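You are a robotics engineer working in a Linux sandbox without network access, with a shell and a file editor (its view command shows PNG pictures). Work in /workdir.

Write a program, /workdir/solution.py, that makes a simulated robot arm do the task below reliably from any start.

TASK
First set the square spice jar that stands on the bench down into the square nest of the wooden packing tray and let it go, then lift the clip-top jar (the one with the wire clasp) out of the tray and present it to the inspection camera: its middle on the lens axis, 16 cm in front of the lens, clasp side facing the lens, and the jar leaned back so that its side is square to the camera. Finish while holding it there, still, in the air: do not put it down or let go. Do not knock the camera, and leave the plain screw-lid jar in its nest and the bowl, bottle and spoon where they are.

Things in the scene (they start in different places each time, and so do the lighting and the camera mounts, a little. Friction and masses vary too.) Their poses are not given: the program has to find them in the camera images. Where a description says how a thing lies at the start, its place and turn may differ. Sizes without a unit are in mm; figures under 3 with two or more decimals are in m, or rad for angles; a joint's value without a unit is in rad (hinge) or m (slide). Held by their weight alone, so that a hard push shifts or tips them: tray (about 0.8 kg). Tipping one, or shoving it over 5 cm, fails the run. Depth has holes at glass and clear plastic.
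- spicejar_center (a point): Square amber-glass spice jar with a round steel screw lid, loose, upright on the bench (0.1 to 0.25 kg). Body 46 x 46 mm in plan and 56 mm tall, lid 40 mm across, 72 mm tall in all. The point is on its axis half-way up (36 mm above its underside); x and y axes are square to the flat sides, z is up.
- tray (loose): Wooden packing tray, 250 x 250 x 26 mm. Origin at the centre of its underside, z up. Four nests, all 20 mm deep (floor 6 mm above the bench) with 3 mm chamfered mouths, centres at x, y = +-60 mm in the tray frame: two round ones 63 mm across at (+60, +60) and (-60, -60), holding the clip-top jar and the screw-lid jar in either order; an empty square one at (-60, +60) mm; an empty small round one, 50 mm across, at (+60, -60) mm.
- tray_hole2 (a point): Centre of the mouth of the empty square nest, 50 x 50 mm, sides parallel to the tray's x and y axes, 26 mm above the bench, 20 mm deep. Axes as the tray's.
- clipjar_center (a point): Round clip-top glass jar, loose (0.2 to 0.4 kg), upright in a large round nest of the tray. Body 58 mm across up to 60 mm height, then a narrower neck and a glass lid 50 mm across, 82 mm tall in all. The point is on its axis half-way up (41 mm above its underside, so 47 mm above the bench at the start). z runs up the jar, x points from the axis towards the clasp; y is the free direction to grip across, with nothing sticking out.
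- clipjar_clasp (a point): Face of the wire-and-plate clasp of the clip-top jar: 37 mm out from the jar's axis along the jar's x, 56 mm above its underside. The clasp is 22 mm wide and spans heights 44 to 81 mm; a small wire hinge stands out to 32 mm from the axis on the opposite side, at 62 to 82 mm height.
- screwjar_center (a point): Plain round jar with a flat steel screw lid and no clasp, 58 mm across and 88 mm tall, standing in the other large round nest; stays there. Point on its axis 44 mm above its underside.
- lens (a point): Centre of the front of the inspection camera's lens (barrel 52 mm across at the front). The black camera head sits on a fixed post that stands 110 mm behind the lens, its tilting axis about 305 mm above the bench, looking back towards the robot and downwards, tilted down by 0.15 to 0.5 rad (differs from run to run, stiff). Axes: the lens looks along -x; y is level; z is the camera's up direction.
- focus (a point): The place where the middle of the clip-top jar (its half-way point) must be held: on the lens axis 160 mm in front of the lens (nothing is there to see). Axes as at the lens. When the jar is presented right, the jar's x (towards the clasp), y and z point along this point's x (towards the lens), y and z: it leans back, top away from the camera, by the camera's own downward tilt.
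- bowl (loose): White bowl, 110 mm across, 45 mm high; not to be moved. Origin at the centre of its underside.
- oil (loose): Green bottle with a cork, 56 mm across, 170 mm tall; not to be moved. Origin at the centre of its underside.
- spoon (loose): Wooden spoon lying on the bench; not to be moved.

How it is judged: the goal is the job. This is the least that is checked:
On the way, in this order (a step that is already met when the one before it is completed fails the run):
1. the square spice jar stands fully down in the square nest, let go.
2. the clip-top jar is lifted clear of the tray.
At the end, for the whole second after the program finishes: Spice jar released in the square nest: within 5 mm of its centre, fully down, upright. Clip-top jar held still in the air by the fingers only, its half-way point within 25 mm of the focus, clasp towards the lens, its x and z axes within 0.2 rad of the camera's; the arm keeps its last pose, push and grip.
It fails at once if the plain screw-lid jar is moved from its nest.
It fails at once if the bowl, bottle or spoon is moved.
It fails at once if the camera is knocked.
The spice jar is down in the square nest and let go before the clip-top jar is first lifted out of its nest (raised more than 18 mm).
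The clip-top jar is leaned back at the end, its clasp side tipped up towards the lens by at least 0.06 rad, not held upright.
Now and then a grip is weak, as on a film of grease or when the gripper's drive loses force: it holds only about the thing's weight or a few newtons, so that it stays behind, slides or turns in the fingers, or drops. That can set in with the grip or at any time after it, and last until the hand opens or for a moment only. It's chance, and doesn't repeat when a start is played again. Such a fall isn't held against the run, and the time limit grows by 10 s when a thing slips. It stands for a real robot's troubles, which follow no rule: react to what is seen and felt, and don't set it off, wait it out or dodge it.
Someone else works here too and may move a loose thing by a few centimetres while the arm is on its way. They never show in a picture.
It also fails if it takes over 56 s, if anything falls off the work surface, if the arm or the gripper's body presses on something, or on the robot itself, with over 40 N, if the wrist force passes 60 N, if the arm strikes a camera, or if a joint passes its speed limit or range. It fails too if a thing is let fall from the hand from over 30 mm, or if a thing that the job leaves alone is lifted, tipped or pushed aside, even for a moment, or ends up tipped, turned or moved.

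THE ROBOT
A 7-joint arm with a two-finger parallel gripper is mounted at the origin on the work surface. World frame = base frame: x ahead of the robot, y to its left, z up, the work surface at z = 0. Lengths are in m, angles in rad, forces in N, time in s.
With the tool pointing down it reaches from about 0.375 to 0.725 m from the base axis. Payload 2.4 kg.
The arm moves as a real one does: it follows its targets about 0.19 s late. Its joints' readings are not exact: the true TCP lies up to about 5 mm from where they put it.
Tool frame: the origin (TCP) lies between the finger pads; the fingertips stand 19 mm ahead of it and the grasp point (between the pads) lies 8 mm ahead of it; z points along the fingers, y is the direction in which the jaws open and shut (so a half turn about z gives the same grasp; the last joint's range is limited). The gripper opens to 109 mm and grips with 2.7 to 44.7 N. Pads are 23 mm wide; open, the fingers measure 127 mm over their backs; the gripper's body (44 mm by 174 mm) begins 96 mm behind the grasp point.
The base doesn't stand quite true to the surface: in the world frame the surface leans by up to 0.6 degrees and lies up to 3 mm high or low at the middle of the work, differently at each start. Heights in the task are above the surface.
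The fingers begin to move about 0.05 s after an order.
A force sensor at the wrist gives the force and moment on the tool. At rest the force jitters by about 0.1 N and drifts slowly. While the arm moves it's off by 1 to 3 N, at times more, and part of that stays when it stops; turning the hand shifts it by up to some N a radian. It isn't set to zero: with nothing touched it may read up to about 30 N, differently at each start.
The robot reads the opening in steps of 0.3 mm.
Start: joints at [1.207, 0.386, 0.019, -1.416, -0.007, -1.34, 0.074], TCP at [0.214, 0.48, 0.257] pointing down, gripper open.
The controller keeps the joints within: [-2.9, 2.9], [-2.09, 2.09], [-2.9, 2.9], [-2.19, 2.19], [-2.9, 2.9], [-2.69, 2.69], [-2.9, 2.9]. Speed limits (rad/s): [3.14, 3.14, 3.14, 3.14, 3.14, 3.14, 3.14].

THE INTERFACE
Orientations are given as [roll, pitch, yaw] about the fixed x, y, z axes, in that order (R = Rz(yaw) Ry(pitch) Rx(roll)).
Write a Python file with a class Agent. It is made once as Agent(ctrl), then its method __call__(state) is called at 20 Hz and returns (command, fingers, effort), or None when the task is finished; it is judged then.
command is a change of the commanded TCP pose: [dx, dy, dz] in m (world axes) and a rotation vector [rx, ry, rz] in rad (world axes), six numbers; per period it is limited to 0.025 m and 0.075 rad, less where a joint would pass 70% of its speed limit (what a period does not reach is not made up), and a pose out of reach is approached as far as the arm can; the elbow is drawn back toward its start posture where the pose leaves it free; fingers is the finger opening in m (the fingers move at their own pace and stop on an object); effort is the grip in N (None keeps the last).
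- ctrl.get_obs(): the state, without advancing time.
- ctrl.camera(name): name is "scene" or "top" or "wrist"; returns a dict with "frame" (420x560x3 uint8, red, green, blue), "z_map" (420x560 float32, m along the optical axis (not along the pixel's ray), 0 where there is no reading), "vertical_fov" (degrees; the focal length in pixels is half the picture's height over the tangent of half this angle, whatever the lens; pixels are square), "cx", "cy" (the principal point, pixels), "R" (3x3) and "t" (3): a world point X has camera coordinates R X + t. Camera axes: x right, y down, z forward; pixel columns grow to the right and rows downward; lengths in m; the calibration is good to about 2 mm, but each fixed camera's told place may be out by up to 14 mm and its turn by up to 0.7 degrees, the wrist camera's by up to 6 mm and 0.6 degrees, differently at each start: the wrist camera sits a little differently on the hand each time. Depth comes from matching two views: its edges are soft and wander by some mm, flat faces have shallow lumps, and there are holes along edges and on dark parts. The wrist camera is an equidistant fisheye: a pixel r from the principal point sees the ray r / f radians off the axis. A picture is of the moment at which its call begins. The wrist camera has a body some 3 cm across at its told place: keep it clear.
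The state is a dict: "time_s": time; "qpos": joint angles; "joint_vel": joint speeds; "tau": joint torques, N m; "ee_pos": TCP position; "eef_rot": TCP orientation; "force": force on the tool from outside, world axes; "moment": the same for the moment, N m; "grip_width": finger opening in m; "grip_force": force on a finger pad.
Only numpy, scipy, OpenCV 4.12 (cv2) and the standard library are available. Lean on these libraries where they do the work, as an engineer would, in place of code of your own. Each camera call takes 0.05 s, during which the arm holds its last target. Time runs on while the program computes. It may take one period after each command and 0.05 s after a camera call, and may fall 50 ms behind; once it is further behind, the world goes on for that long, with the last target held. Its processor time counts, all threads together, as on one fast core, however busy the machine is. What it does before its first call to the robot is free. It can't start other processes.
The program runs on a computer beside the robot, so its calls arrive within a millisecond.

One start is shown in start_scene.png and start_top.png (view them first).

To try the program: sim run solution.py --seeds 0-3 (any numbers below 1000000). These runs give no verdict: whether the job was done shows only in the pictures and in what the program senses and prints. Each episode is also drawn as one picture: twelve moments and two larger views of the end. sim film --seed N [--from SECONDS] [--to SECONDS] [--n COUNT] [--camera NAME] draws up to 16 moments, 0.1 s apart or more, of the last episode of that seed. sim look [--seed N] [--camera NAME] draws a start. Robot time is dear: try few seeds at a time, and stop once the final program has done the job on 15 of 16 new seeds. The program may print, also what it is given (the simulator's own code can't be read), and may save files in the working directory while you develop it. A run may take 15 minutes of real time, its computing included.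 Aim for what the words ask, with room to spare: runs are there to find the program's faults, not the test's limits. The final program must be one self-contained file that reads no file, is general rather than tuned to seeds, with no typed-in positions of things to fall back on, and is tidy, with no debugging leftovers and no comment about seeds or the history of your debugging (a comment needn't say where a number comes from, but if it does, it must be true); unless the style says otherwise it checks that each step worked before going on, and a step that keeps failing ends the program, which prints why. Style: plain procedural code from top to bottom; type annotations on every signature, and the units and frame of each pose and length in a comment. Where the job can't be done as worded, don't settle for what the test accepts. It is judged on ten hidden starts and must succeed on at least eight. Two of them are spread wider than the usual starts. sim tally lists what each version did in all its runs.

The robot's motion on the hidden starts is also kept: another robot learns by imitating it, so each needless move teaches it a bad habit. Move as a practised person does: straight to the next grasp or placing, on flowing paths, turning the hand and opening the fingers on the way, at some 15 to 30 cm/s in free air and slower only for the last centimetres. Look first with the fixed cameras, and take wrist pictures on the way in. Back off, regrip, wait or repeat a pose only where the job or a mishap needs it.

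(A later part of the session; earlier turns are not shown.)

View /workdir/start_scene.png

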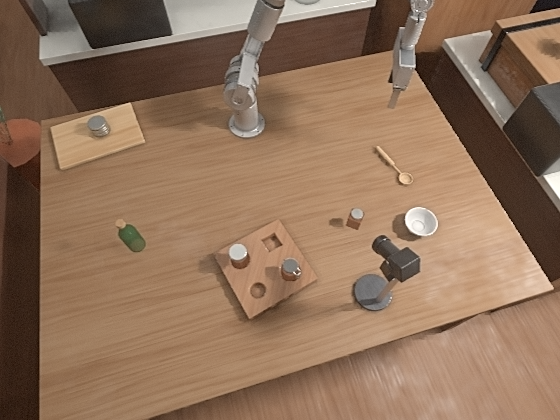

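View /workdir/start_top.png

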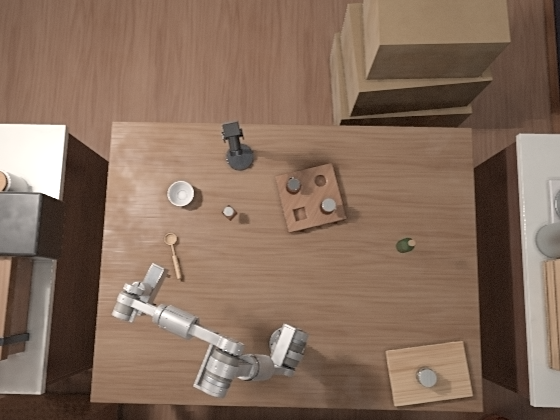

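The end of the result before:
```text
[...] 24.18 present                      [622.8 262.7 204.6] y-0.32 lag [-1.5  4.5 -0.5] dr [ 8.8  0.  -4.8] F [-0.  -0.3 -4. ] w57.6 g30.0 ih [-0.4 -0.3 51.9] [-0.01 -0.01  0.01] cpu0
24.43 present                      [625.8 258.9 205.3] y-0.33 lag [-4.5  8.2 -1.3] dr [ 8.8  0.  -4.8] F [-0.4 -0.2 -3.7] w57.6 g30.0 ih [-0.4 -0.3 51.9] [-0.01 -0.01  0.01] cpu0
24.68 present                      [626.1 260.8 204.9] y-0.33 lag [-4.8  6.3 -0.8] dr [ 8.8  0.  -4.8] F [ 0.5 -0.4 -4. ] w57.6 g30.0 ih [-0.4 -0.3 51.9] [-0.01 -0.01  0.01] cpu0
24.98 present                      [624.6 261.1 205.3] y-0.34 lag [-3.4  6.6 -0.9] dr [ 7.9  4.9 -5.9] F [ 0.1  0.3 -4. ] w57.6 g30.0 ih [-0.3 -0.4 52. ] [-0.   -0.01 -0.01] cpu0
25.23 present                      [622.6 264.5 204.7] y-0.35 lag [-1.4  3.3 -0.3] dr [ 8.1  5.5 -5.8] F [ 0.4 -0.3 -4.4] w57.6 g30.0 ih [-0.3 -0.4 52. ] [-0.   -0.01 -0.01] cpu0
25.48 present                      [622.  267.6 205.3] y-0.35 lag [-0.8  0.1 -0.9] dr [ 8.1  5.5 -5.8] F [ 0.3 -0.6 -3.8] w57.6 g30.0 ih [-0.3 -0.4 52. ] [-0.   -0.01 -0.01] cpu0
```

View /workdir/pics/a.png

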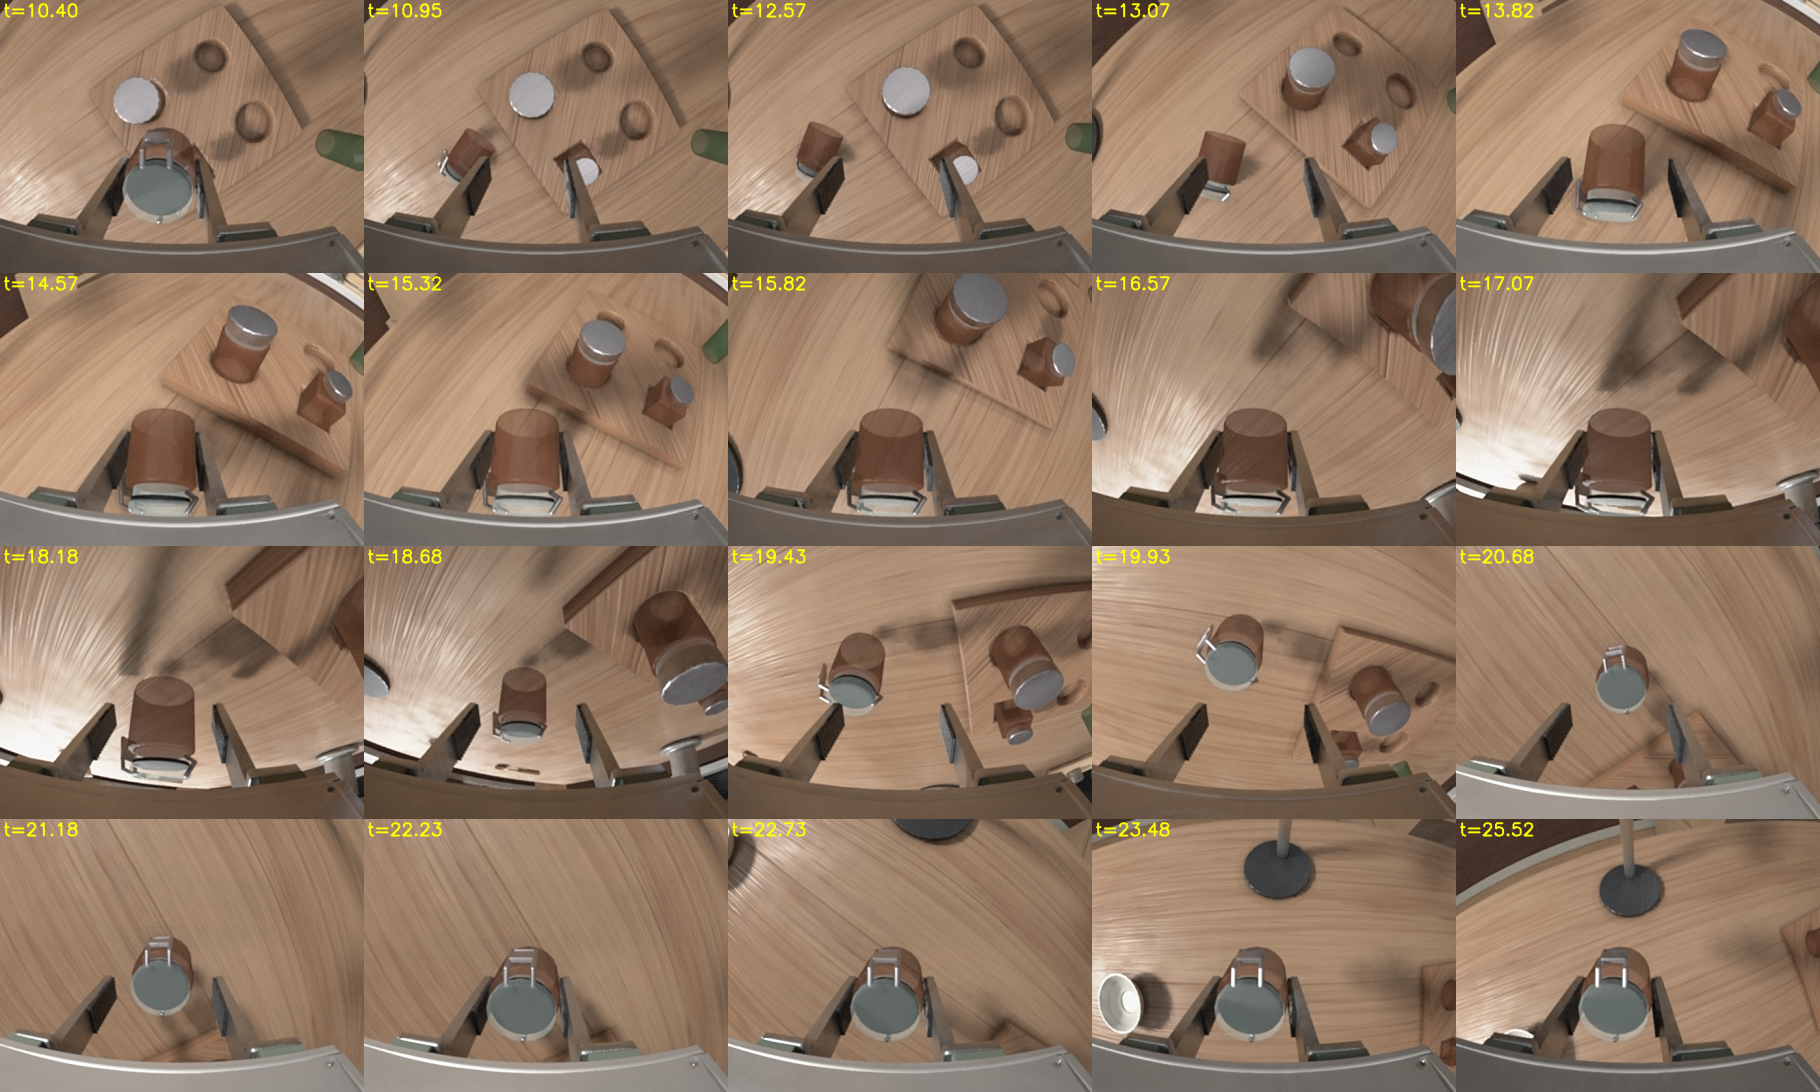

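```bash
cd /workdir && sed -n 1,480p solution.py
```

```bash
cd /workdir && sed -n 481,960p solution.py
```

```bash
cd /workdir && sed -n '961,$p' solution.py
```

```bash
cd /workdir && cat dev/wrap.py; cat dev/show.py; sim tally
```

```text
"""Pack the square spice jar into its nest, then present the clip-top jar to the inspection camera.

Conventions: lengths in m, angles in rad, times in s, forces in N. A pose is a 4x4 matrix, in the
world (= base) frame unless its comment says otherwise. A jar's frame has its origin at the centre
of its underside, z up the jar (and x towards the clasp). The inspection camera's "head" frame has
its origin on the tilting axis, with the lens looking along -x. A shape is a function giving the
signed distance (m) from points in a thing's own frame to its surface.
"""
from collections.abc import Callable, Generator
from dataclasses import dataclass, field
from functools import lru_cache
from itertools import product
from typing import Any

import cv2
import numpy as np
from scipy.optimize import least_squares
from scipy.spatial.transform import Rotation

cv2.setNumThreads(1)

Array = np.ndarray
Shape = Callable[[Array], Array]
Evidence = list[tuple[Array, Shape]]  # (N, K, 3) world points: one of each row of K lies on the shape
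Steps = Generator[tuple, None, Any]  # yields one (command, fingers, effort) per period

UP = np.array([0.0, 0.0, 1.0])

# Things (m, each in its own frame).
TRAY_TOP = 0.026
NEST_FLOOR = 0.006
SQUARE_NEST = np.array([-0.06, 0.06, NEST_FLOOR])
SMALL_NEST = np.array([0.06, -0.06, NEST_FLOOR])
ROUND_NESTS = np.array([[0.06, 0.06, NEST_FLOOR], [-0.06, -0.06, NEST_FLOOR]])
PIVOT_HEIGHT = 0.305  # tilting axis above the bench
LENS_AHEAD = 0.080  # lens front ahead of the tilting axis
FOOT_AHEAD = 0.008  # centre of the post's round foot ahead of the tilting axis
FOOT_TOP = 0.012
FOCUS_AHEAD = 0.160  # focus ahead of the lens


# ---------------------------------------------------------------- geometry

def make_pose(position: Array, rotation: Array) -> Array:
    """Pose from a position (m) and a 3x3 rotation."""
    pose = np.eye(4)
    pose[:3, :3], pose[:3, 3] = rotation, position
    return pose


def turn(x: float = 0.0, y: float = 0.0, z: float = 0.0) -> Array:
    """3x3 rotation for the rotation vector (x, y, z) (rad)."""
    return cv2.Rodrigues(np.array([x, y, z], float))[0]


def turn_between(start: Array, end: Array) -> Array:
    """Rotation vector (rad, parent axes) that takes one pose's orientation to another's."""
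    return Rotation.from_matrix(end[:3, :3] @ start[:3, :3].T).as_rotvec()


def gap(start: Array, end: Array) -> Array:
    """Six-vector (m, rad; parent axes) from one pose to another."""
    return np.r_[end[:3, 3] - start[:3, 3], turn_between(start, end)]


def nudged(pose: Array, change: Array) -> Array:
    """The pose shifted, and turned about its own origin, by a six-vector (m, rad; parent axes)."""
    return make_pose(pose[:3, 3] + change[:3], turn(*change[3:]) @ pose[:3, :3])


def to_local(pose: Array, points: Array) -> Array:
    """Points (m) of the pose's parent frame in the pose's own frame."""
    return (points - pose[:3, 3]) @ pose[:3, :3]


def to_parent(pose: Array, points: Array) -> Array:
    """Points (m) of the pose's own frame in its parent frame."""
    return points @ pose[:3, :3].T + pose[:3, 3]


def heading(pose: Array) -> float:
    """Direction (rad about world z) of the pose's x axis."""
    return float(np.arctan2(pose[1, 0], pose[0, 0]))


def tilt_of(pose: Array) -> float:
    """Angle (rad) between the pose's z axis and the vertical, up or down."""
    return float(np.arccos(min(1.0, abs(pose[2, 2]))))


def shifted(pose: Array, shift: Array) -> Array:
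    """The pose moved by `shift` (m, parent axes)."""
    return make_pose(pose[:3, 3] + shift, pose[:3, :3])


def wrap(angle: float) -> float:
    """The angle (rad) brought into -pi..pi."""
    return (angle + np.pi) % (2 * np.pi) - np.pi


def length(vector: Array) -> float:
    """Euclidean length, in the vector's unit."""
    return float(np.linalg.norm(vector))


def capped(vector: Array, limit: float) -> Array:
    """The vector shortened to at most `limit` (same unit)."""
    return vector * min(1.0, limit / (length(vector) + 1e-12))


def thinned(rows: Array, count: int) -> Array:
    """At most `count` evenly spread rows."""
    return rows[np.linspace(0, len(rows) - 1, min(count, len(rows))).astype(int)]


# ---------------------------------------------------------------- shapes (all lengths in m)

def span(value: Array, low: float, high: float) -> Array:
    """Signed distance to the interval low..high."""
    return np.abs(value - (low + high) / 2) - (high - low) / 2


def common(first: Array, second: Array) -> Array:
    """Signed distance to the overlap of two shapes that meet at right angles."""
    outside = np.sqrt(np.maximum(first, 0) ** 2 + np.maximum(second, 0) ** 2)
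    return outside + np.minimum(np.maximum(first, second), 0)


def radius(first: Array, second: Array) -> Array:
    """Distance from an axis, given the two coordinates across it."""
    return np.sqrt(first * first + second * second)


def spice_lid_shape(p: Array) -> Array:
    """Steel lid of the spice jar, jar frame; it has no underside, as none can be seen."""
    return common(radius(p[..., 0], p[..., 1]) - 0.020, p[..., 2] - 0.072)


def spice_glass_shape(p: Array) -> Array:
    """Square body of the spice jar, jar frame."""
    sides = common(np.abs(p[..., 0]) - 0.020, np.abs(p[..., 1]) - 0.020)
    return common(sides, span(p[..., 2], 0.003, 0.053)) - 0.003


def clip_glass_shape(p: Array) -> Array:
    """Body and glass lid of the clip-top jar, jar frame."""
    out, z = radius(p[..., 0], p[..., 1]), p[..., 2]
    return np.minimum(common(out - 0.029, span(z, 0.0, 0.060)), common(out - 0.025, span(z, 0.060, 0.082)))


def clasp_shape(p: Array) -> Array:
    """Plate, wires, hinge and sealing ring of the clip-top jar, jar frame."""
    x, y, z = p[..., 0], np.abs(p[..., 1]), p[..., 2]
    plate = common(common(span(x, 0.033, 0.037), span(z, 0.045, 0.067)), y - 0.011)
    upright = common(span(x, 0.032, 0.035), span(z, 0.066, 0.077))
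    over = common(span(x, 0.022, 0.034), span(z + 0.4 * (x - 0.022), 0.079, 0.082))
    wires = common(np.minimum(upright, over), span(y, 0.0075, 0.011))
    hinge = common(common(span(x + 0.6 * (0.082 - z), -0.024, -0.020), span(z, 0.068, 0.083)), y - 0.003)
    ring = radius(radius(x, y) - 0.0237, z - 0.071) - 0.001
    return np.minimum(np.minimum(plate, wires), np.minimum(hinge, ring))


def tray_outline(p: Array) -> Array:
    """The tray's top face in plan, without its two empty nests, tray frame."""
    x, y = p[..., 0], p[..., 1]
    outer = np.maximum(np.abs(x), np.abs(y)) - 0.125
    square = 0.025 - np.maximum(np.abs(x - SQUARE_NEST[0]), np.abs(y - SQUARE_NEST[1]))
    small = 0.025 - radius(x - SMALL_NEST[0], y - SMALL_NEST[1])
    return np.maximum(outer, np.maximum(square, small))


def foot_outline(p: Array) -> Array:
    """The round foot of the inspection camera's post in plan, about its centre."""
    return radius(p[..., 0], p[..., 1]) - 0.0595


def head_shape(p: Array, tilt: float) -> Array:
    """Hood, barrel and housing of the inspection camera, tilted down by `tilt` (rad) in its yoke, head frame."""
    x, y, z = p[..., 0], np.abs(p[..., 1]), p[..., 2]
    out = radius(y, z)
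    hood = common(out - 0.026, span(x, -LENS_AHEAD, -0.060))
    barrel = common(out - 0.023, span(x, -0.070, 0.0))
    housing = common(common(y - 0.031, np.abs(z) - 0.028), span(x, -0.005, 0.041))
    yoke = common(common(np.abs(x - tilt * z) - 0.016, span(z + tilt * x, -0.052, 0.008)), y - 0.039)
    return np.minimum(np.minimum(hood, barrel), np.minimum(housing, yoke))


@dataclass
class Jar:
    """What a jar is like, and where it was last seen."""
    name: str
    glass: Shape  # the part that leaves a hole in the depth
    metal: Shape  # the part that gives depth
    width: float  # m, across the grip
    height: float  # m
    grip_height: float  # m, jar frame: where the TCP goes
    period: float  # rad about the jar's z after which it looks the same
    pose: Array = field(default_factory=lambda: np.eye(4))  # world frame
    in_hand: Array | None = None  # pose in the tool frame while held
    askew: bool = False  # neither held nor standing upright
    seen_at: float = -np.inf  # s, time of its last wrist picture


# ---------------------------------------------------------------- pictures

@dataclass
class View:
    """One picture, turned slightly so that the bench in it is level."""
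    time: float  # s
    colour: Array
    eye: Array  # pose of the camera: x right, y down, z forward
    lens: tuple[float, float, float, bool]  # focal length, cx, cy (pixels), is fisheye
    valid: Array  # pixels with a depth reading
    points: Array  # m, world frame, one per pixel
    bench: float  # m, world z of the bench
    height: Array  # m above the bench, one per pixel
    tool: Array  # pose of the TCP when it was taken
    opening: float  # m, between the fingers when it was taken


@lru_cache
def pixel_rays(lens: tuple[float, float, float, bool]) -> Array:
    """Each pixel's ray in the camera frame, scaled to z = 1."""
    focal, cx, cy, fisheye = lens
    rows, columns = np.mgrid[:420, :560]
    x, y = (columns - cx) / focal, (rows - cy) / focal
    angle = radius(x, y) + 1e-9
    stretch = np.tan(angle) / angle if fisheye else 1.0
    return np.dstack([x * stretch, y * stretch, np.ones_like(x)]).astype(np.float32)


def read_picture(picture: dict, fisheye: bool) -> tuple[Array, tuple[float, float, float, bool], Array]:
    """The camera's told pose, its lens, and each pixel's point (m, camera frame)."""
    focal = picture["z_map"].shape[0] / 2 / np.tan(np.radians(picture["vertical_fov"]) / 2)
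    lens = (float(focal), float(picture["cx"]), float(picture["cy"]), fisheye)
    eye = make_pose(-picture["R"].T @ picture["t"], picture["R"].T)
    return eye, lens, pixel_rays(lens) * picture["z_map"][..., None]


def tool_pose(state: dict) -> Array:
    """The TCP's pose as the joints read it."""
    return make_pose(state["ee_pos"], Rotation.from_euler("xyz", state["eef_rot"]).as_matrix())


def make_view(picture: dict, state: dict, mount_error: Array | None) -> View:
    """Level a picture on the bench. `mount_error` (m, tool frame) is None for a fixed camera."""
    on_wrist = mount_error is not None
    eye, lens, local = read_picture(picture, on_wrist)
    tool, valid = tool_pose(state), picture["z_map"] > 0
    if on_wrist:
        eye[:3, 3] -= tool[:3, :3] @ mount_error
    near = to_parent(eye, local[::6, ::6][valid[::6, ::6]])
    near = near[(np.abs(near[:, 2]) < 0.04) & (near[:, 0] > 0.05) & (radius(near[:, 0], near[:, 1]) < 0.9)]
    pivot = (tool if on_wrist else eye)[:3, 3].copy()
    design = np.c_[np.ones(len(near)), near[:, :2] - pivot[:2]]
    plane = np.array([np.percentile(near[:, 2], 15) if len(near) else 0.0, 0.0, 0.0])
    for band in (0.012, 0.007, 0.004, 0.003) if on_wrist else (0.025, 0.015, 0.010, 0.008):
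        flat = np.abs(design @ plane - near[:, 2]) < band
        if flat.sum() > 50:
            plane = np.linalg.lstsq(design[flat], near[flat, 2], rcond=None)[0]
    level = turn(-plane[2], plane[1], 0.0)
    eye = make_pose(pivot + level @ (eye[:3, 3] - pivot), level @ eye[:3, :3])
    points = cv2.transform(local, eye[:3])
    return View(state["time_s"], picture["frame"], eye, lens, valid, points, plane[0],
                np.where(valid, points[..., 2] - np.float32(plane[0]), np.float32(0)), tool, state["grip_width"])


def measure_mount_error(picture: dict, state: dict) -> Array:
    """How far (m, tool frame) the wrist camera misplaces the open hand that it sees."""
    eye, _, local = read_picture(picture, True)
    p = to_parent(np.linalg.inv(tool_pose(state)) @ eye, local[span(picture["z_map"], 0.01, 0.22) < 0])
    palm = p[(span(p[:, 2], -0.13, -0.106) < 0) & (p[:, 0] > 0.005) & (np.abs(p[:, 1]) < 0.06)]
    along_x = np.median(palm[:, 0]) - 0.021  # the palm's front face
    faces = []
    for side in (-1, 1):
        inner = p[(np.abs(p[:, 0] - along_x) < 0.006) & (span(side * p[:, 1], 0.044, 0.068) < 0)
                  & (span(p[:, 2], -0.07, 0.003) < 0)]
        y, z = side * inner[::2, 1], inner[::2, 2]
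        # A finger's inner face steps in by 3 mm where the pad begins, 40 mm behind the TCP.
        faces.append(least_squares(lambda q: y - q[0] - 0.0014 * (1 - np.tanh((z - q[1]) / 0.0014)),
                                   [np.median(y), -0.04], loss="soft_l1", f_scale=0.0003).x)
    return np.array([along_x, (faces[1][0] - faces[0][0]) / 2, (faces[0][1] + faces[1][1]) / 2 + 0.040])


def window(view: View, centre: Array, reach: float) -> tuple[slice, slice] | None:
    """The pixels around a ball (m, world frame); None if its centre is out of the picture."""
    focal, cx, cy, fisheye = view.lens
    x, y, z = to_local(view.eye, centre)
    if z < 0.02:
        return None
    out = np.hypot(x, y) + 1e-9
    scale = focal * (np.arctan2(out, z) / out if fisheye else 1 / z)
    column, row, half = cx + scale * x, cy + scale * y, focal * reach / z + 2
    if not (0 <= column < view.valid.shape[1] and 0 <= row < view.valid.shape[0]):
        return None
    return np.s_[max(0, int(row - half)):int(row + half), max(0, int(column - half)):int(column + half)]


def rays_in(view: View, part: tuple[slice, slice]) -> Array:
    """Directions (world frame, not of unit length) of the pixels in part of a picture."""
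    return pixel_rays(view.lens)[part] @ view.eye[:3, :3].T.astype(np.float32)


def on_hand(view: View, points: Array) -> Array:
    """Which points (m, world frame) belong to the fingers or the palm."""
    p = to_local(view.tool, points)
    across = np.abs(p[..., 1]) - view.opening / 2
    fingers = (span(across, -0.002, 0.016) < 0) & (np.abs(p[..., 0]) < 0.016) & (p[..., 2] < 0.024)
    return fingers | ((p[..., 2] < -0.07) & (np.abs(p[..., 0]) < 0.03) & (np.abs(p[..., 1]) < 0.1))


def smooth_depth(view: View, part: tuple[slice, slice], jump: float) -> Array:
    """Pixels whose neighbours' heights differ by less than `jump` (m): not smeared across an edge."""
    height, valid, kernel = view.height[part], view.valid[part], np.ones((3, 3), np.uint8)
    highest = cv2.dilate(np.where(valid, height, np.float32(-9)), kernel)
    lowest = cv2.erode(np.where(valid, height, np.float32(9)), kernel)
    return valid & (highest - lowest < jump)


def holes_in(view: View, part: tuple[slice, slice]) -> Array:
    """Pixels in depth holes too wide to be mere edge drop-outs: glass."""
    return cv2.morphologyEx((~view.valid[part]).astype(np.uint8), cv2.MORPH_OPEN, np.ones((3, 3), np.uint8)) > 0


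def border_pairs(mask: Array) -> tuple[tuple[Array, Array], tuple[Array, Array]]:
    """Indices of the neighbouring pixels just inside and just outside a mask's border."""
    inside, outside = [], []
    for step in ((0, 1), (0, -1), (1, 0), (-1, 0)):
        found = np.argwhere((mask & ~np.roll(mask, np.negative(step), (0, 1)))[1:-1, 1:-1]) + 1
        inside.append(found)
        outside.append(found + step)
    return tuple(np.vstack(inside).T), tuple(np.vstack(outside).T)


def along_rays(view: View, rays: Array, centre: Array, reach: float, ends: Array | None = None) -> Array:
    """Points (N, K, 3; m, world frame) on rays as they pass `centre`, stopping just past `ends`."""
    origin = view.eye[:3, 3]
    rays = rays / np.linalg.norm(rays, axis=1, keepdims=True)
    ranges = (rays @ (centre - origin))[:, None] + np.linspace(-reach, reach, 41)
    if ends is not None:
        ranges = np.minimum(ranges, np.linalg.norm(ends - origin, axis=1)[:, None] + 0.006)
    return origin + rays[:, None] * ranges[..., None]


# ---------------------------------------------------------------- fitting shapes to pictures

def nearest(pose: Array, samples: Array, shape: Shape) -> tuple[Array, Array]:
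    """Per row of samples, the deepest point (m, the thing's frame) and its distance (m) from the shape."""
    local = to_local(pose, samples)
    distances = shape(local)
    rows, best = np.arange(len(local)), distances.argmin(1)
    found = distances[rows, best]
    if samples.shape[1] > 2:  # a ray stopped by something in front says nothing about the outline
        found = np.where(found < distances[:, -1], found, 1.0)
    return local[rows, best], found


def agreement(pose: Array, evidence: Evidence, tolerance: float) -> float:
    """How many rows of the evidence lie within about `tolerance` (m) of their shape."""
    return sum(float(np.exp(-(nearest(pose, samples, shape)[1] / tolerance) ** 2).sum())
               for samples, shape in evidence if len(samples))


def fit_pose(start: Array, evidence: Evidence, slack: Array, tolerances: tuple[float, ...]) -> Array:
    """Robust Gauss-Newton fit; `slack` (m, rad; world axes) is how far the pose may be from `start`."""
    pose = start
    for tolerance in tolerances:  # m
        normal = np.diag(1 / slack ** 2)
        pull = normal @ gap(pose, start)
        for samples, shape in evidence:
            if not len(samples):
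                continue
            local, distance = nearest(pose, samples, shape)
            around = shape(local + 0.0003 * np.vstack([np.eye(3), -np.eye(3)])[:, None])
            outward = ((around[:3] - around[3:]) / 0.0006).T @ pose[:3, :3].T
            rows = np.c_[outward, np.cross(local @ pose[:3, :3].T, outward)]
            weights = 0.3 / tolerance ** 2 / (1 + (distance / tolerance) ** 2) ** 2
            normal = normal + rows.T @ (rows * weights[:, None])
            pull = pull + rows.T @ (weights * distance)
        pose = nudged(pose, np.linalg.solve(normal, pull))
    return pose


STANDING = np.array([0.03, 0.03, 0.0005, 0.001, 0.001, 0.5])  # slack (m, rad) of a thing flat on its support
LOOSE = np.array([0.01, 0.01, 0.01, 0.1, 0.1, 0.1])  # slack (m, rad) of a jar in any other position


def slab_edges(view: View, top: float, centre: Array, reach: float) -> Array:
    """Samples (m, world frame) on the edges of flat things `top` (m) high, within `reach` (m) of `centre`.

    A pixel half-way down an edge is either on a wall or smeared behind the rim, so each gives two
    samples: its own point, and the point where its ray passes the rim's height.
    """
    kernel = np.ones((5, 5), np.uint8)
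    highest, lowest = cv2.dilate(view.height, kernel), cv2.erode(view.height, kernel)
    edge = (np.abs(view.height - 0.57 * top) < 0.14 * top) & (span(highest, 0.8 * top, 1.35 * top) < 0)
    edge &= (lowest < 0.45 * top) & (cv2.erode(view.valid.astype(np.uint8), np.ones((3, 3), np.uint8)) > 0)
    points, origin = view.points[edge], view.eye[:3, 3]
    points = thinned(points[np.linalg.norm(points[:, :2] - centre[:2], axis=1) < reach], 400)
    at_rim = origin + (points - origin) * ((view.bench + 0.9 * top - origin[2]) / (points[:, 2:] - origin[2]))
    return np.stack([points, at_rim], 1)


def fit_slab(view: View, guess: Array, outline: Shape, top: float, reach: float) -> tuple[Array, float, float]:
    """Pose of a flat thing near `guess`, the number of edge samples that agree, and their share."""
    guess = make_pose([*guess[:2, 3], view.bench], guess[:3, :3])
    edges = slab_edges(view, top, guess[:3, 3], reach)
    if len(edges) < 30:
        return guess, 0.0, 0.0
    evidence = [(edges, outline)]
    pose = fit_pose(guess, evidence, STANDING, (0.02, 0.01, 0.005, 0.003, 0.002, 0.002))
    count = agreement(pose, evidence, 0.004)
    if count < 0.6 * len(edges):  # it may be some centimetres from the guess
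        shifts = np.array([[x, y, 0.0] for x, y in product(np.linspace(-0.06, 0.06, 11), repeat=2)])
        distances = outline(to_local(guess, thinned(edges, 80) - shifts[:, None, None])).min(-1)
        shift = shifts[np.exp(-(distances / 0.01) ** 2).sum(1).argmax()]
        other = fit_pose(shifted(guess, shift), evidence, STANDING, (0.01, 0.007, 0.004, 0.002, 0.002))
        other_count = agreement(other, evidence, 0.004)
        if other_count > 1.2 * count:
            pose, count = other, other_count
    return pose, count, count / len(edges)


def jar_evidence(view: View, jar: Jar, guess: Array, margin: float) -> Evidence:
    """Outline rays of the glass and points on the metal, within `margin` (m) of the jar at `guess`."""
    centre = to_parent(guess, UP * jar.height / 2)
    part = window(view, centre, 0.055 + margin)
    if part is None:
        return []
    points, rays = view.points[part], rays_in(view, part)
    height = view.height[part]
    metal = points[smooth_depth(view, part, 0.012) & (height > 0.008) & (np.abs(height - TRAY_TOP) > 0.004)]
    local = to_local(guess, metal)
    close = (radius(local[:, 0], local[:, 1]) < 0.04 + margin) & (span(local[:, 2], 0.04, jar.height) < margin)
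    metal = thinned(metal[close], 700)
    metal = metal[(jar.metal(to_local(guess, metal)) < margin) & ~on_hand(view, metal)]
    inside, outside = border_pairs(holes_in(view, part))
    beyond = points[outside]
    clear = view.valid[part][outside] & ~on_hand(view, beyond) & (jar.metal(to_local(guess, beyond)) > 0.004)
    chosen = thinned(np.flatnonzero(clear), 110)
    outline = along_rays(view, (rays[inside] + rays[outside])[chosen], centre, 0.05, beyond[chosen])
    outline = outline[jar.glass(to_local(guess, outline)).min(1) < margin]
    return [(outline, jar.glass), (thinned(metal, 120)[:, None], jar.metal)]


def blobs(mask: Array, least: int) -> list[Array]:
    """The connected parts of a mask with at least `least` pixels, as masks, largest first."""
    _, labels, stats, _ = cv2.connectedComponentsWithStats(mask.astype(np.uint8))
    areas = stats[:, cv2.CC_STAT_AREA]
    return [labels == index for index in np.argsort(-areas) if index and areas[index] >= least]


def in_work_area(points: Array) -> Array:
    """Which points (m, world frame) are ahead of the arm and no farther than it could matter."""
    return (span(radius(points[..., 0], points[..., 1]), 0.25, 1.05) < 0) & (points[..., 0] > 0.12)


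def squareness(view: View, tray: Array) -> float:
    """How strongly (-1..1) the edges seen where this tray pose has its square nest follow the tray's axes."""
    x, y = np.meshgrid(*[np.linspace(-0.036, 0.036, 49)] * 2)
    spots = np.dstack([x + SQUARE_NEST[0], y + SQUARE_NEST[1], np.full_like(x, TRAY_TOP)])
    seen = to_local(view.eye, to_parent(tray, spots))
    pixels = (view.lens[0] * seen[..., :2] / seen[..., 2:] + view.lens[1:3]).astype(np.float32)
    patch = cv2.remap(view.colour[..., 1].astype(np.float32), pixels, None, cv2.INTER_CUBIC)
    slope = cv2.Sobel(patch, cv2.CV_32F, 1, 0) + 1j * cv2.Sobel(patch, cv2.CV_32F, 0, 1)
    weights = np.abs(slope) ** 2 * (radius(x, y) > 0.02)
    return float((weights * np.cos(4 * np.angle(slope))).sum() / weights.sum())


def find_tray(view: View) -> Array | None:
    """The tray's pose from a fixed camera."""
    top = (np.abs(view.height - TRAY_TOP) < 0.008) & in_work_area(view.points)
    for blob in blobs(cv2.morphologyEx(top.astype(np.uint8), cv2.MORPH_OPEN, np.ones((5, 5), np.uint8)), 800):
        (x, y), sides, degrees = cv2.minAreaRect(np.ascontiguousarray(view.points[blob][:, :2]))
        if max(abs(side - 0.25) for side in sides) > 0.04:
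            continue
        guess = make_pose([x, y, view.bench], turn(z=np.radians(degrees)))
        pose = fit_slab(view, guess, tray_outline, TRAY_TOP, 0.2)[0]
        turns = [nudged(pose, np.r_[0, 0, 0, 0, 0, k * np.pi / 2]) for k in range(4)]
        sunk = view.points[view.valid & (view.height < 0.016)]
```

```text
        sunk = sunk[radius(sunk[:, 0] - x, sunk[:, 1] - y) < 0.13]
        empty = [(np.abs(to_local(option, sunk) - SQUARE_NEST)[:, :2].max(1) < 0.03).sum() for option in turns]
        first = int(empty[1] + empty[3] > empty[0] + empty[2])
        pose = max(turns[first::2], key=lambda option: squareness(view, option))
        return fit_slab(view, pose, tray_outline, TRAY_TOP, 0.2)[0]
    return None


def find_lids(view: View, part: tuple[slice, slice], top: float) -> list[Array]:
    """Centres (m, world frame) of flat spots of the spice lid's size, `top` (m) above the bench, beside glass."""
    points = view.points[part]
    near_glass = cv2.dilate((~view.valid[part]).astype(np.uint8), np.ones((3, 3), np.uint8)) > 0
    found = []
    for blob in blobs(np.abs(view.height[part] - top) < 0.011, 25):
        lid = points[blob]
        lid = lid[~on_hand(view, lid)]
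        if len(lid) < 25 or (blob & near_glass).sum() < 8:
            continue
        centre, across = cv2.minEnclosingCircle(np.ascontiguousarray(lid[:, :2]))
        if 0.014 < across < 0.027 and lid[:, :2].std(0).min() > 0.007:
            found.append(np.array([*centre, view.bench + top]))
    return found


def fit_standing_jar(view: View, jar: Jar, base: Array, tries: int) -> tuple[Array, float]:
    """Pose of a jar standing within a few mm of `base` (m, world frame), its turn unknown, and the agreement."""
    options = [make_pose(base, turn(z=jar.period * k / tries)) for k in range(tries)]
    evidence = jar_evidence(view, jar, options[0], 0.015)
    best = max(options, key=lambda option: agreement(option, evidence, 0.003))
    best = fit_pose(best, evidence, STANDING, (0.005, 0.003, 0.002, 0.0015, 0.0015))
    return best, agreement(best, evidence, 0.002)


def clasp_direction(view: View, base: Array) -> tuple[float, float]:
    """Direction (rad about world z) of the clasp on a jar standing at `base` (m, world frame), and its pixel count."""
    part = window(view, base + 0.05 * UP, 0.06)
    if part is None:
        return 0.0, 0.0
    points = view.points[part][smooth_depth(view, part, 0.02)]
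    x, y, z = (points[~on_hand(view, points)] - base).T
    angles = np.arctan2(y, x)[(span(radius(x, y), 0.024, 0.046) < 0) & (span(z, 0.045, 0.088) < 0)]
    if not len(angles):
        return 0.0, 0.0
    trials = np.linspace(-np.pi, np.pi, 48, endpoint=False)
    votes = np.exp(-(wrap(angles - trials[:, None]) / 0.45) ** 2).sum(1)
    return float(trials[votes.argmax()]), float(votes.max())


def head_outline(view: View, centre: Array) -> Array:
    """Samples (m, world frame) on the rays that graze dark things, against wood, around `centre`."""
    part = window(view, centre, 0.11)
    colour = view.colour[part].astype(np.float32)
    red, warmth = colour[..., 0], colour[..., 0] - colour[..., 2]
    bench = view.valid[part] & (np.abs(view.height[part]) < 0.01)
    woodiness = np.minimum(red / (0.7 * np.median(red[bench])), warmth / (0.35 * np.median(warmth[bench])))
    inside, outside = border_pairs(woodiness < 1)
    grey = cv2.erode(warmth, np.ones((3, 3), np.uint8))[inside] < 0.55 * np.median(warmth[bench])
    share = ((1 - woodiness[inside]) / (woodiness[outside] - woodiness[inside]))[:, None]
    rays = rays_in(view, part)
    return along_rays(view, ((1 - share) * rays[inside] + share * rays[outside])[grey], centre, 0.07)


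def head_pose(q: Array) -> Array:
    """Pose of the head from its pivot's x, y, z (m, world frame), its yaw and its downward tilt (rad)."""
    return make_pose(q[:3], turn(z=q[3]) @ turn(y=-q[4]))


def fit_head(q: Array, samples: list[Array], tolerance: float) -> Array:
    """Refine the head's pivot (m, world frame), yaw and tilt (rad) to within about `tolerance` (m)."""
    def misfit(trial: Array) -> Array:
        """Distances (m) of the samples from the head."""
        return head_shape(to_local(head_pose(trial), points), trial[4])

    for _ in range(3):
        points = np.vstack([rows[np.arange(len(rows)), head_shape(to_local(head_pose(q), rows), q[4]).argmin(1)]
                            for rows in samples])
        q = least_squares(misfit, q, loss="cauchy", f_scale=tolerance, x_scale=[1, 1, 1, 15, 15], max_nfev=6).x
    return q


def find_head(view: View) -> Array | None:
    """The head's pivot x, y, z (m, world frame), yaw and tilt (rad) from the scene camera."""
    high = (span(view.height, 0.25, 0.37) < 0) & in_work_area(view.points)
    high &= radius(view.points[..., 0] - view.tool[0, 3], view.points[..., 1] - view.tool[1, 3]) > 0.15
    for blob in blobs(high, 300):
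        points = view.points[blob & smooth_depth(view, np.s_[:, :], 0.015)]
        middle = np.median(points, axis=0)
        if len(points) < 100 or np.percentile(np.linalg.norm(points - middle, axis=1), 90) > 0.1:
            continue
        surface = thinned(points, 120)[:, None]
        along = np.linalg.svd(points[:, :2] - points[:, :2].mean(0), full_matrices=False)[2][0]
        along *= np.sign(along @ middle[:2])  # it looks back towards the robot
        q = np.array([*middle[:2], view.bench + PIVOT_HEIGHT, np.arctan2(along[1], along[0]), 0.32])
        q = fit_head(q, [surface], 0.005)
        if np.median(np.abs(head_shape(to_local(head_pose(q), surface), q[4]))) > 0.004:
            continue
        outline = head_outline(view, to_parent(head_pose(q), np.array([-0.02, 0.0, 0.0])))
        outline = thinned(outline[np.abs(head_shape(to_local(head_pose(q), outline), q[4]).min(1)) < 0.012], 200)
        return fit_head(q, [surface[::2], outline], 0.0015)
    return None


def recheck_head(view: View, q: Array) -> Array | None:
    """The head's pivot x, y (m, world frame) and yaw (rad) as the top camera sees them, starting from `q`."""
    high = view.points[np.abs(view.height - 0.32) < 0.04]
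    high = high[radius(high[:, 0] - q[0], high[:, 1] - q[1]) < 0.14]
    if len(high) < 60:
        return None
    found = np.r_[high[:, :2].mean(0) + 0.012 * head_pose(q)[:2, 0], q[3]]
    outline = head_outline(view, np.r_[high[:, :2].mean(0), view.bench + PIVOT_HEIGHT])[:, ::2]

    def misfit(trial: Array) -> Array:
        """Distances (m) of the outline's rays from the head."""
        pose = head_pose(np.r_[trial[:2], view.bench + PIVOT_HEIGHT, trial[2], q[4]])
        return head_shape(to_local(pose, outline), q[4]).min(1)

    for tolerance in (0.005, 0.002):
        found = least_squares(misfit, found, loss="cauchy", f_scale=tolerance, x_scale=[1, 1, 15], max_nfev=8).x
    return found


def screw_lid_score(view: View, base: Array) -> float:
    """From +1 (steel lid) to -1 (glass only): what tops a jar standing at `base` (m, world frame)."""
    lid = base + 0.085 * UP
    part = window(view, lid, 0.012)
    if part is None:
        return 0.0
    return float((np.abs(view.points[part][..., 2] - lid[2]) < 0.015).mean() - (~view.valid[part]).mean())


def find_clutter(view: View, known: list[tuple[Array, float]]) -> Array:
    """Padded balls (x, y, z, radius; m, world frame) round all that stands outside the known (centre, radius) spots."""
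    mask = smooth_depth(view, np.s_[:, :], 0.03) & (span(view.height, 0.025, 0.2) < 0) & in_work_area(view.points)
    for centre, reach in known:
        mask &= radius(view.points[..., 0] - centre[0], view.points[..., 1] - centre[1]) > reach
    balls = [np.zeros((0, 4))]
    for blob in blobs(mask, 12):
        points = view.points[blob]
        top = points[points[:, 2] > points[:, 2].max() - 0.015].mean(0)
        if top[2] - view.bench > 0.13:  # the bottle: only its cork gives depth
            profile = ((0.03, 0.028), (0.06, 0.028), (0.09, 0.028), (0.125, 0.018), (0.145, 0.014), (0.16, 0.014))
            balls.append([[*top[:2], view.bench + z, size + 0.025] for z, size in profile])
        else:
            cells = np.unique(np.round(points / 0.025), axis=0, return_index=True)[1]
            balls.append(np.c_[points[cells], np.full(len(cells), 0.025)])
    return np.vstack(balls)


# ---------------------------------------------------------------- keeping track of the scene

@dataclass
class Run:
    """The robot's state and all that is known of the scene. Poses are in the world frame."""
    ctrl: Any
    state: dict
    tool: Array  # the TCP as the joints read it
    wanted: Array  # where the TCP was last asked to go
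    sent: list[Array]  # the sum of all commands, for each of the last periods, newest first
    # By how much the arm falls short of `sent`: a shift (m) and a turn (rad), in outward, sideways and up axes.
    droop: Array = field(default_factory=lambda: np.zeros((2, 3)))
    opening: float = 0.109  # m, as ordered
    mount_error: Array = field(default_factory=lambda: np.zeros(3))  # m, tool frame
    looked_at: float = -np.inf  # s, time of the last wrist picture
    bench: float = 0.0  # m, world z of the bench under the hand
    tray: Array = field(default_factory=lambda: np.eye(4))
    tray_seen_at: float = -np.inf  # s
    head: Array = field(default_factory=lambda: np.eye(4))
    clutter: Array = field(default_factory=lambda: np.zeros((0, 4)))  # balls: x, y, z, radius (m)
    scene_shift: Array = field(default_factory=lambda: np.zeros(3))  # m, from the scene camera's reading to the arm's
    forces: list[Array] = field(default_factory=list)  # N, the last periods' wrist readings, newest first
    clip_nest: int = 0  # which of ROUND_NESTS the clip-top jar belongs in
    spice: Jar = field(default_factory=lambda: Jar(
        "spice jar", spice_glass_shape, spice_lid_shape, 0.046, 0.072, 0.046, np.pi / 2))
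    clip: Jar = field(default_factory=lambda: Jar(
        "clip-top jar", clip_glass_shape, clasp_shape, 0.058, 0.082, 0.050, 2 * np.pi))


class JobFailed(Exception):
    """A step cannot be done; the message says why."""


def survey(run: Run) -> None:
    """Find everything with the fixed cameras, and bring it into the wrist camera's (the arm's) frame."""
    pictures = [run.ctrl.camera(name) for name in ("scene", "top", "wrist")]
    run.mount_error = measure_mount_error(pictures[2], run.state)
    scene, top = (make_view(picture, run.state, None) for picture in pictures[:2])
    wrist = make_view(pictures[2], run.state, run.mount_error)

    tray, head = find_tray(scene), find_head(scene)
    if tray is None or head is None:
        raise JobFailed(f"the scene camera does not show the {'tray' if tray is None else 'inspection camera'}")
    top_shift = np.array([0.0, 0.0, top.bench - scene.bench])  # m: top camera's reading less the scene camera's
    second = recheck_head(top, head)
    if second is not None and abs(second[2] - head[3]) < 0.12:
        top_shift[:2] = second[:2] - head[:2]
        head[3] += 0.4 * (second[2] - head[3])

    spice = None
    for view, shift in ((scene, np.zeros(3)), (top, top_shift)):
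        for lid in find_lids(view, np.s_[:, :], run.spice.height):
            if spice is None and in_work_area(lid) and np.abs(to_local(tray, lid - shift)[:2]).max() > 0.125:
                spice = fit_standing_jar(view, run.spice, lid - run.spice.height * UP, 6)[0]
                spice[:3, 3] -= shift
    if spice is None:
        raise JobFailed("neither fixed camera shows the spice jar")

    nests = to_parent(tray, ROUND_NESTS)
    run.clip_nest = int(np.argmin([screw_lid_score(scene, nest) + screw_lid_score(top, nest + top_shift)
                                   for nest in nests]))
    clip = make_pose(nests[run.clip_nest], turn(z=clasp_direction(scene, nests[run.clip_nest])[0]))
    clutter = find_clutter(scene, [(spice[:3, 3], 0.05), (head[:3], 0.07), *((nest, 0.06) for nest in nests),
                                   (tray[:3, 3], 0.18)])

    shift = np.r_[top_shift[:2] / 2, wrist.bench - scene.bench]  # m: from the scene camera's reading to the arm's
    for lid in find_lids(wrist, np.s_[:, :], run.spice.height):
        if length((lid - spice[:3, 3])[:2]) < 0.045:
            shift[:2] = (lid - spice[:3, 3])[:2]
    run.tray, run.head, run.spice.pose, run.clip.pose = (
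        shifted(pose, shift) for pose in (tray, head_pose(head), spice, clip))
    run.clutter, run.bench, run.scene_shift = clutter + np.r_[shift, 0], wrist.bench, shift
    track_spice_jar(run, wrist)


def off_tray(run: Run, points: Array) -> Array:
    """How far (m) points (m, world frame) are outside the tray in plan; negative over it."""
    return np.abs(to_local(run.tray, points)[..., :2]).max(-1) - 0.125


def support_height(run: Run, base: Array) -> float:
    """Height (m above the bench) at which a jar with its underside near `base` (m, world frame) can stand."""
    if off_tray(run, base) > 0:
        return 0.0
    nests = to_parent(run.tray, np.vstack([SQUARE_NEST, ROUND_NESTS]))
    return NEST_FLOOR if np.linalg.norm((nests - base)[:, :2], axis=1).min() < 0.01 and base[2] < nests[0, 2] + 0.017 else TRAY_TOP


def track_tray(run: Run, view: View) -> None:
    """Update the tray's pose, and with it the jars that stand in it."""
    tray, count, share = fit_slab(view, run.tray, tray_outline, TRAY_TOP, 0.25)
    if count > 90 and share > 0.55:
        for jar in (run.spice, run.clip):
            if jar.in_hand is None and off_tray(run, jar.pose[:3, 3]) < 0:
                jar.pose = tray @ np.linalg.inv(run.tray) @ jar.pose
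        run.tray, run.tray_seen_at = tray, view.time


def track_post(run: Run, view: View) -> None:
    """Correct the inspection camera's place, and the clutter's with it, from the foot of its post."""
    ahead = turn(z=heading(run.head))[:, 0] * FOOT_AHEAD
    guess = run.head[:3, 3] - ahead
    foot, count, share = fit_slab(view, make_pose(guess, np.eye(3)), foot_outline, FOOT_TOP, 0.1)
    shift = foot[:3, 3] + PIVOT_HEIGHT * UP - guess
    if count > 100 and share > 0.6 and length(shift) < 0.04:
        run.head = shifted(run.head, 0.6 * shift)
        run.clutter, run.scene_shift = run.clutter + np.r_[0.6 * shift, 0], run.scene_shift + 0.6 * shift


def keep_turn(jar: Jar, pose: Array) -> Array:
    """Of the poses in which the jar looks the same, the one nearest to where it was."""
    steps = round(wrap(heading(jar.pose) - heading(pose)) / jar.period)
    return pose @ make_pose(np.zeros(3), turn(z=steps * jar.period))


def track_spice_jar(run: Run, view: View) -> None:
    """Update the pose of the spice jar where it stands, on the bench or in its nest."""
    jar = run.spice
    part = window(view, jar.pose[:3, 3] + 0.06 * UP, 0.1)
    if part is None:
        return
    for lid in find_lids(view, part, support_height(run, jar.pose[:3, 3]) + jar.height):
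        pose, count = fit_standing_jar(view, jar, lid - jar.height * UP, 6)
        if count > 100:
            jar.pose, jar.seen_at = keep_turn(jar, pose), view.time


def track_clip_jar(run: Run, view: View) -> None:
    """Update the pose of the clip-top jar where it stands."""
    jar = run.clip
    base = np.r_[jar.pose[:2, 3], view.bench + support_height(run, jar.pose[:3, 3])]
    evidence = jar_evidence(view, jar, make_pose(base, np.eye(3)), 0.02)
    if not evidence or len(evidence[1][0]) < 25:
        return
    yaws = np.linspace(-np.pi, np.pi, 40, endpoint=False)
    local = (evidence[1][0][:, 0] - base) @ Rotation.from_rotvec(yaws[:, None] * UP).as_matrix()
    votes = np.exp(-(clasp_shape(local) / 0.003) ** 2).mean(1)
    yaw = yaws[votes.argmax()]
    if votes.max() - votes[np.abs(wrap(yaws - yaw)) > 1.0].max() < 0.2:  # the hinge alone can pass for the clasp
        return
    guess = make_pose(base, turn(z=yaw))
    evidence = jar_evidence(view, jar, guess, 0.008)
    pose = fit_pose(guess, evidence, STANDING, (0.004, 0.003, 0.002, 0.0015))
    if agreement(pose, evidence[:1], 0.002) > 25 and agreement(pose, evidence[1:], 0.002) > 20:
        jar.pose, jar.seen_at = pose, view.time


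def refit_jar(view: View, jar: Jar, guess: Array) -> tuple[Array, float, float]:
    """Pose of a jar in any position near `guess`, with the numbers of outline rays and metal points that agree."""
    evidence = jar_evidence(view, jar, guess, 0.015)
    pose = fit_pose(guess, evidence, LOOSE, (0.006, 0.004, 0.003, 0.002, 0.0015, 0.0015))
    return pose, agreement(pose, evidence[:1], 0.002), agreement(pose, evidence[1:], 0.002)


def track_held_jar(view: View, jar: Jar) -> None:
    """Update how a jar sits in the fingers; it may have slid or turned there."""
    guess = view.tool @ jar.in_hand
    evidence = jar_evidence(view, jar, guess, 0.03)
    guess = max((shifted(guess, -slide * UP) for slide in (0.0, -0.006, 0.006, 0.012, 0.018, 0.025)),
                key=lambda option: agreement(option, evidence, 0.003))
    pose = fit_pose(guess, evidence, LOOSE, (0.006, 0.004, 0.003, 0.002, 0.0015, 0.0015))
    if agreement(pose, evidence[1:], 0.002) > 40:
        jar.pose, jar.in_hand, jar.seen_at = pose, np.linalg.inv(view.tool) @ pose, view.time


def track_askew_jar(view: View, jar: Jar) -> None:
    """Update the pose of a jar that leans or lies."""
    pose, outline, _ = refit_jar(view, jar, jar.pose)
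    if outline > 30:
        jar.pose, jar.seen_at = pose, view.time


def look(run: Run) -> View:
    """Take a wrist picture and update whatever it shows."""
    state = run.ctrl.get_obs()
    view = make_view(run.ctrl.camera("wrist"), state, run.mount_error)
    run.looked_at, run.bench = view.time, view.bench
    track_tray(run, view)
    track_post(run, view)
    for jar, track_standing in ((run.spice, track_spice_jar), (run.clip, track_clip_jar)):
        if jar.in_hand is not None:
            track_held_jar(view, jar)
        elif jar.askew:
            track_askew_jar(view, jar)
        else:
            track_standing(run, view)
    return view


def stray_glass(run: Run, view: View, jar: Jar) -> list[Array]:
    """Rays (world frame) through the patches of glass that the other jars and the bottle do not account for."""
    glass = holes_in(view, np.s_[:, :])
    others = (nest_pose(run, ROUND_NESTS[1 - run.clip_nest], 0.0), (run.clip if jar is run.spice else run.spice).pose)
    for centre in (*(to_parent(pose, z * UP) for pose in others for z in (0.03, 0.06)), *run.clutter[:, :3]):
        if part := window(view, centre, 0.025):
            glass[part] = False
    least = int(0.0005 * (view.lens[0] / length(view.eye[:3, 3] - jar.pose[:3, 3])) ** 2)  # 5 cm^2, in pixels
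    return [view.eye[:3, :3] @ pixel_rays(view.lens)[blob].mean(0) for blob in blobs(glass, least)[:8]]


def resting_poses(run: Run, view: View, jar: Jar, ray: Array) -> list[list[Array]]:
    """Groups of poses, standing or lying, in which a jar could rest with its middle on a ray (world frame)."""
    origin, groups = view.eye[:3, 3], []
    standing = [turn(z=jar.period * k / 8) for k in range(8)]
    lying = [turn(z=k * np.pi / 8) @ turn(y=np.pi / 2) @ turn(z=roll)
             for k in range(16) for roll in np.arange(0, jar.period - 0.1, np.pi / 2)]
    for floor, (rotations, rise) in product((0.0, NEST_FLOOR, TRAY_TOP), ((standing, 0.035), (lying, jar.width / 2))):
        middle = origin + ray * (view.bench + floor + rise - origin[2]) / ray[2]
        outside = off_tray(run, middle)
        if outside > -0.02 if floor == 0 else outside < 0.02 and (floor == TRAY_TOP or rotations is standing):
            groups.append([make_pose(middle - 0.035 * rotation[:, 2], rotation) for rotation in rotations])
    return groups


def find_fallen_jar(run: Run, view: View, jar: Jar) -> bool:
    """Search a wrist picture for a jar that may now stand, lean or lie anywhere; updates the jar if it is found."""
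    best, best_count = None, 90.0
    for ray in stray_glass(run, view, jar)[:3]:
        for group in resting_poses(run, view, jar, ray):
            evidence = jar_evidence(view, jar, group[0], 0.06)
            for guess in sorted(group, key=lambda option: -agreement(option, evidence, 0.007))[:4]:
                pose, outline, metal = refit_jar(view, jar, refit_jar(view, jar, guess)[0])
                if outline > 30 and 2 * outline + metal > best_count:
                    best, best_count = pose, 2 * outline + metal
    if best is None:
        return False
    jar.askew = bool(best[2, 2] < np.cos(0.1))
    jar.pose, jar.seen_at = best if jar.askew else make_pose(best[:3, 3], turn(z=heading(best))), view.time
    return True


def focus_pose(run: Run) -> Array:
    """Pose of the clip-top jar when its middle is at the focus and it is square to the lens."""
    return run.head @ make_pose([-LENS_AHEAD - FOCUS_AHEAD, 0.0, -run.clip.height / 2], np.eye(3))


def nest_pose(run: Run, nest: Array, yaw: float) -> Array:
    """Pose of a jar standing in a nest (m, tray frame), turned by `yaw` (rad) from the tray's axes."""
    return run.tray @ make_pose(nest, turn(z=yaw))


# ---------------------------------------------------------------- planning

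SHOULDER = np.array([0.0, 0.0, 0.226])  # m, world frame
WRIST_BEHIND = 0.320  # m, from the TCP back to the wrist joint
UPPER_ARM, FOREARM = 0.468, 0.356  # m
CRUISE, ACCELERATION = 0.25, 0.7  # m/s, m/s^2
TURN_RATE = 0.95  # rad/s
BULGES = (0.0, -0.04, 0.04, -0.08, -0.13)  # m, detours away from the base tried for a free curve
HANDLES = ((0.04, 0.05), (0.08, 0.05), (0.14, 0.09), (0.04, 0.015))  # m, how long it keeps to the ways out and in


@dataclass
class Path:
    """Timed TCP poses (world frame): straight out, a free curve, straight in."""
    times: Array  # s from its start
    poses: Array
    leaves_at: float  # s, end of the straight way out
    enters_at: float  # s, start of the straight way in


def obstacles(run: Run, ignored: Jar | None) -> Array:
    """Balls (x, y, z, radius; m, world frame), margins included, that the hand must stay out of."""
    barrel = to_parent(run.head, np.outer([-0.068, -0.045, -0.02, 0.015], [1.0, 0.0, 0.0]))
    post = run.head[:3, 3] + turn(z=heading(run.head))[:, 0] * 0.024 - np.outer(np.arange(0.05, 0.3, 0.03), UP)
    balls = [run.clutter, np.c_[barrel, [0.06, 0.06, 0.065, 0.08]], np.c_[post, np.full(len(post), 0.045)]]
    standing = [(nest_pose(run, ROUND_NESTS[1 - run.clip_nest], 0.0), 0.088)]
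    standing += [(jar.pose, jar.height) for jar in (run.spice, run.clip) if jar is not ignored and jar.in_hand is None]
    rim = 0.02 * np.array([[1.0, 0.0], [0.0, 1.0], [-1.0, 0.0], [0.0, -1.0]])
    for pose, height in standing:
        for z in (height - 0.012, height - 0.045):
            balls.append(np.c_[to_parent(pose, np.c_[rim, np.full(4, z)]), np.full(4, 0.028)])
    return np.vstack(balls)


def hand_shape(p: Array, opening: float) -> Array:
    """Fingers (`opening` m apart), palm, wrist and wrist camera, tool frame."""
    x, y, z = np.abs(p[..., 0]), np.abs(p[..., 1]), p[..., 2]
    fingers = common(common(x - 0.012, span(y - opening / 2, 0.0, 0.009)), span(z, -0.09, 0.019))
    palm = common(common(x - 0.022, y - 0.087), span(z, -0.19, -0.088))
    neck = common(radius(x, y) - 0.025, span(z, -0.32, -0.19))
    wrist = radius(radius(x, y), z + 0.345) - 0.07
    camera = np.linalg.norm(p - [0.082, 0.0175, -0.162], axis=-1) - 0.02
    return np.min([fingers, palm, neck, wrist, camera], axis=0)


def twist_of(poses: Array) -> Array:
    """Turn (rad) of the tool's x axis from pointing away from the base: about the last joint's angle."""
    return wrap(np.arctan2(poses[..., 0, 1], -poses[..., 1, 1]) - np.arctan2(poses[..., 1, 3], poses[..., 0, 3]))


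def trouble(run: Run, poses: Array, balls: Array, opening: float, load: Jar | None = None) -> Array:
    """Per TCP pose, how far (m) the hand, `opening` (m) wide, or its load intrudes on obstacles or the arm's limits."""
    local = (balls[None, :, :3] - poses[:, None, :3, 3]) @ poses[:, :3, :3]
    distance = hand_shape(local, opening)
    if load is not None:
        p = to_local(load.in_hand, local)
        around_load = common(radius(p[..., 0], p[..., 1]) - 0.034, span(p[..., 2], 0.0, load.height))
        distance = np.minimum(distance, around_load)
    intrusion = np.maximum(balls[:, 3] - distance, 0).max(1)
    # Fingertips, palm corners, camera and wrist (m, tool frame), each with the height that it needs.
    low = np.array([[0.0, opening / 2, 0.012, 0.008], [0.0, -opening / 2, 0.012, 0.008], [0.0, 0.087, -0.09, 0.035],
                    [0.0, -0.087, -0.09, 0.035], [0.082, 0.0175, -0.162, 0.04], [0.0, 0.0, -0.345, 0.09]])
    spots = low[:, :3] @ poses[:, :3, :3].transpose(0, 2, 1) + poses[:, None, :3, 3]
    floor = run.bench + TRAY_TOP * (off_tray(run, spots) < 0.01)
    intrusion += np.maximum(floor + low[:, 3] - spots[..., 2], 0).max(1)
    to_wrist = poses[:, :3, 3] - WRIST_BEHIND * poses[:, :3, 2] - SHOULDER
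    reach = np.linalg.norm(to_wrist, axis=1)
    # With the elbow up, the forearm dips below the shoulder-wrist line; in line with the tool it is singular.
    at_wrist = np.arccos(np.clip((FOREARM ** 2 + reach ** 2 - UPPER_ARM ** 2) / (2 * FOREARM * reach), -1, 1))
    dip, azimuth = at_wrist - np.arcsin(to_wrist[:, 2] / reach), np.arctan2(to_wrist[:, 1], to_wrist[:, 0])
    forearm = np.c_[np.cos(dip) * np.cos(azimuth), np.cos(dip) * np.sin(azimuth), -np.sin(dip)]
    bend = np.arccos(np.clip((forearm * poses[:, :3, 2]).sum(1), -1, 1))
    return (intrusion + 2 * np.maximum(span(reach, 0.400, 0.79), 0) + 0.05 * np.maximum(0.3 - bend, 0)
            + 0.2 * np.maximum(np.abs(twist_of(poses)) - 2.65, 0))


def twist_between(start: Array, end: Array) -> float:
    """Turn (rad about world z) between two TCP poses that keeps the last joint inside its range."""
    swing = np.arctan2(end[1, 3], end[0, 3]) - np.arctan2(start[1, 3], start[0, 3])
    return float(twist_of(end) - twist_of(start) + wrap(swing))


def toppled(jar: Jar) -> bool:
    """Whether a jar is nearer to lying than to standing."""
    return bool(jar.pose[2, 2] < np.cos(0.8))


def grip_options(jar: Jar) -> list[tuple[Array, float]]:
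    """TCP poses (jar frame) that grip the jar across its body, each with a cost for not being square to the clasp."""
    yaws, leans = np.arange(4) * np.pi / 2, (0.0, 0.15, -0.15, 0.3, -0.3, 0.45, -0.45)  # rad, jar frame
    height, back, is_round = jar.grip_height, 0.0, jar.period > np.pi  # m up the jar, m off its axis
```

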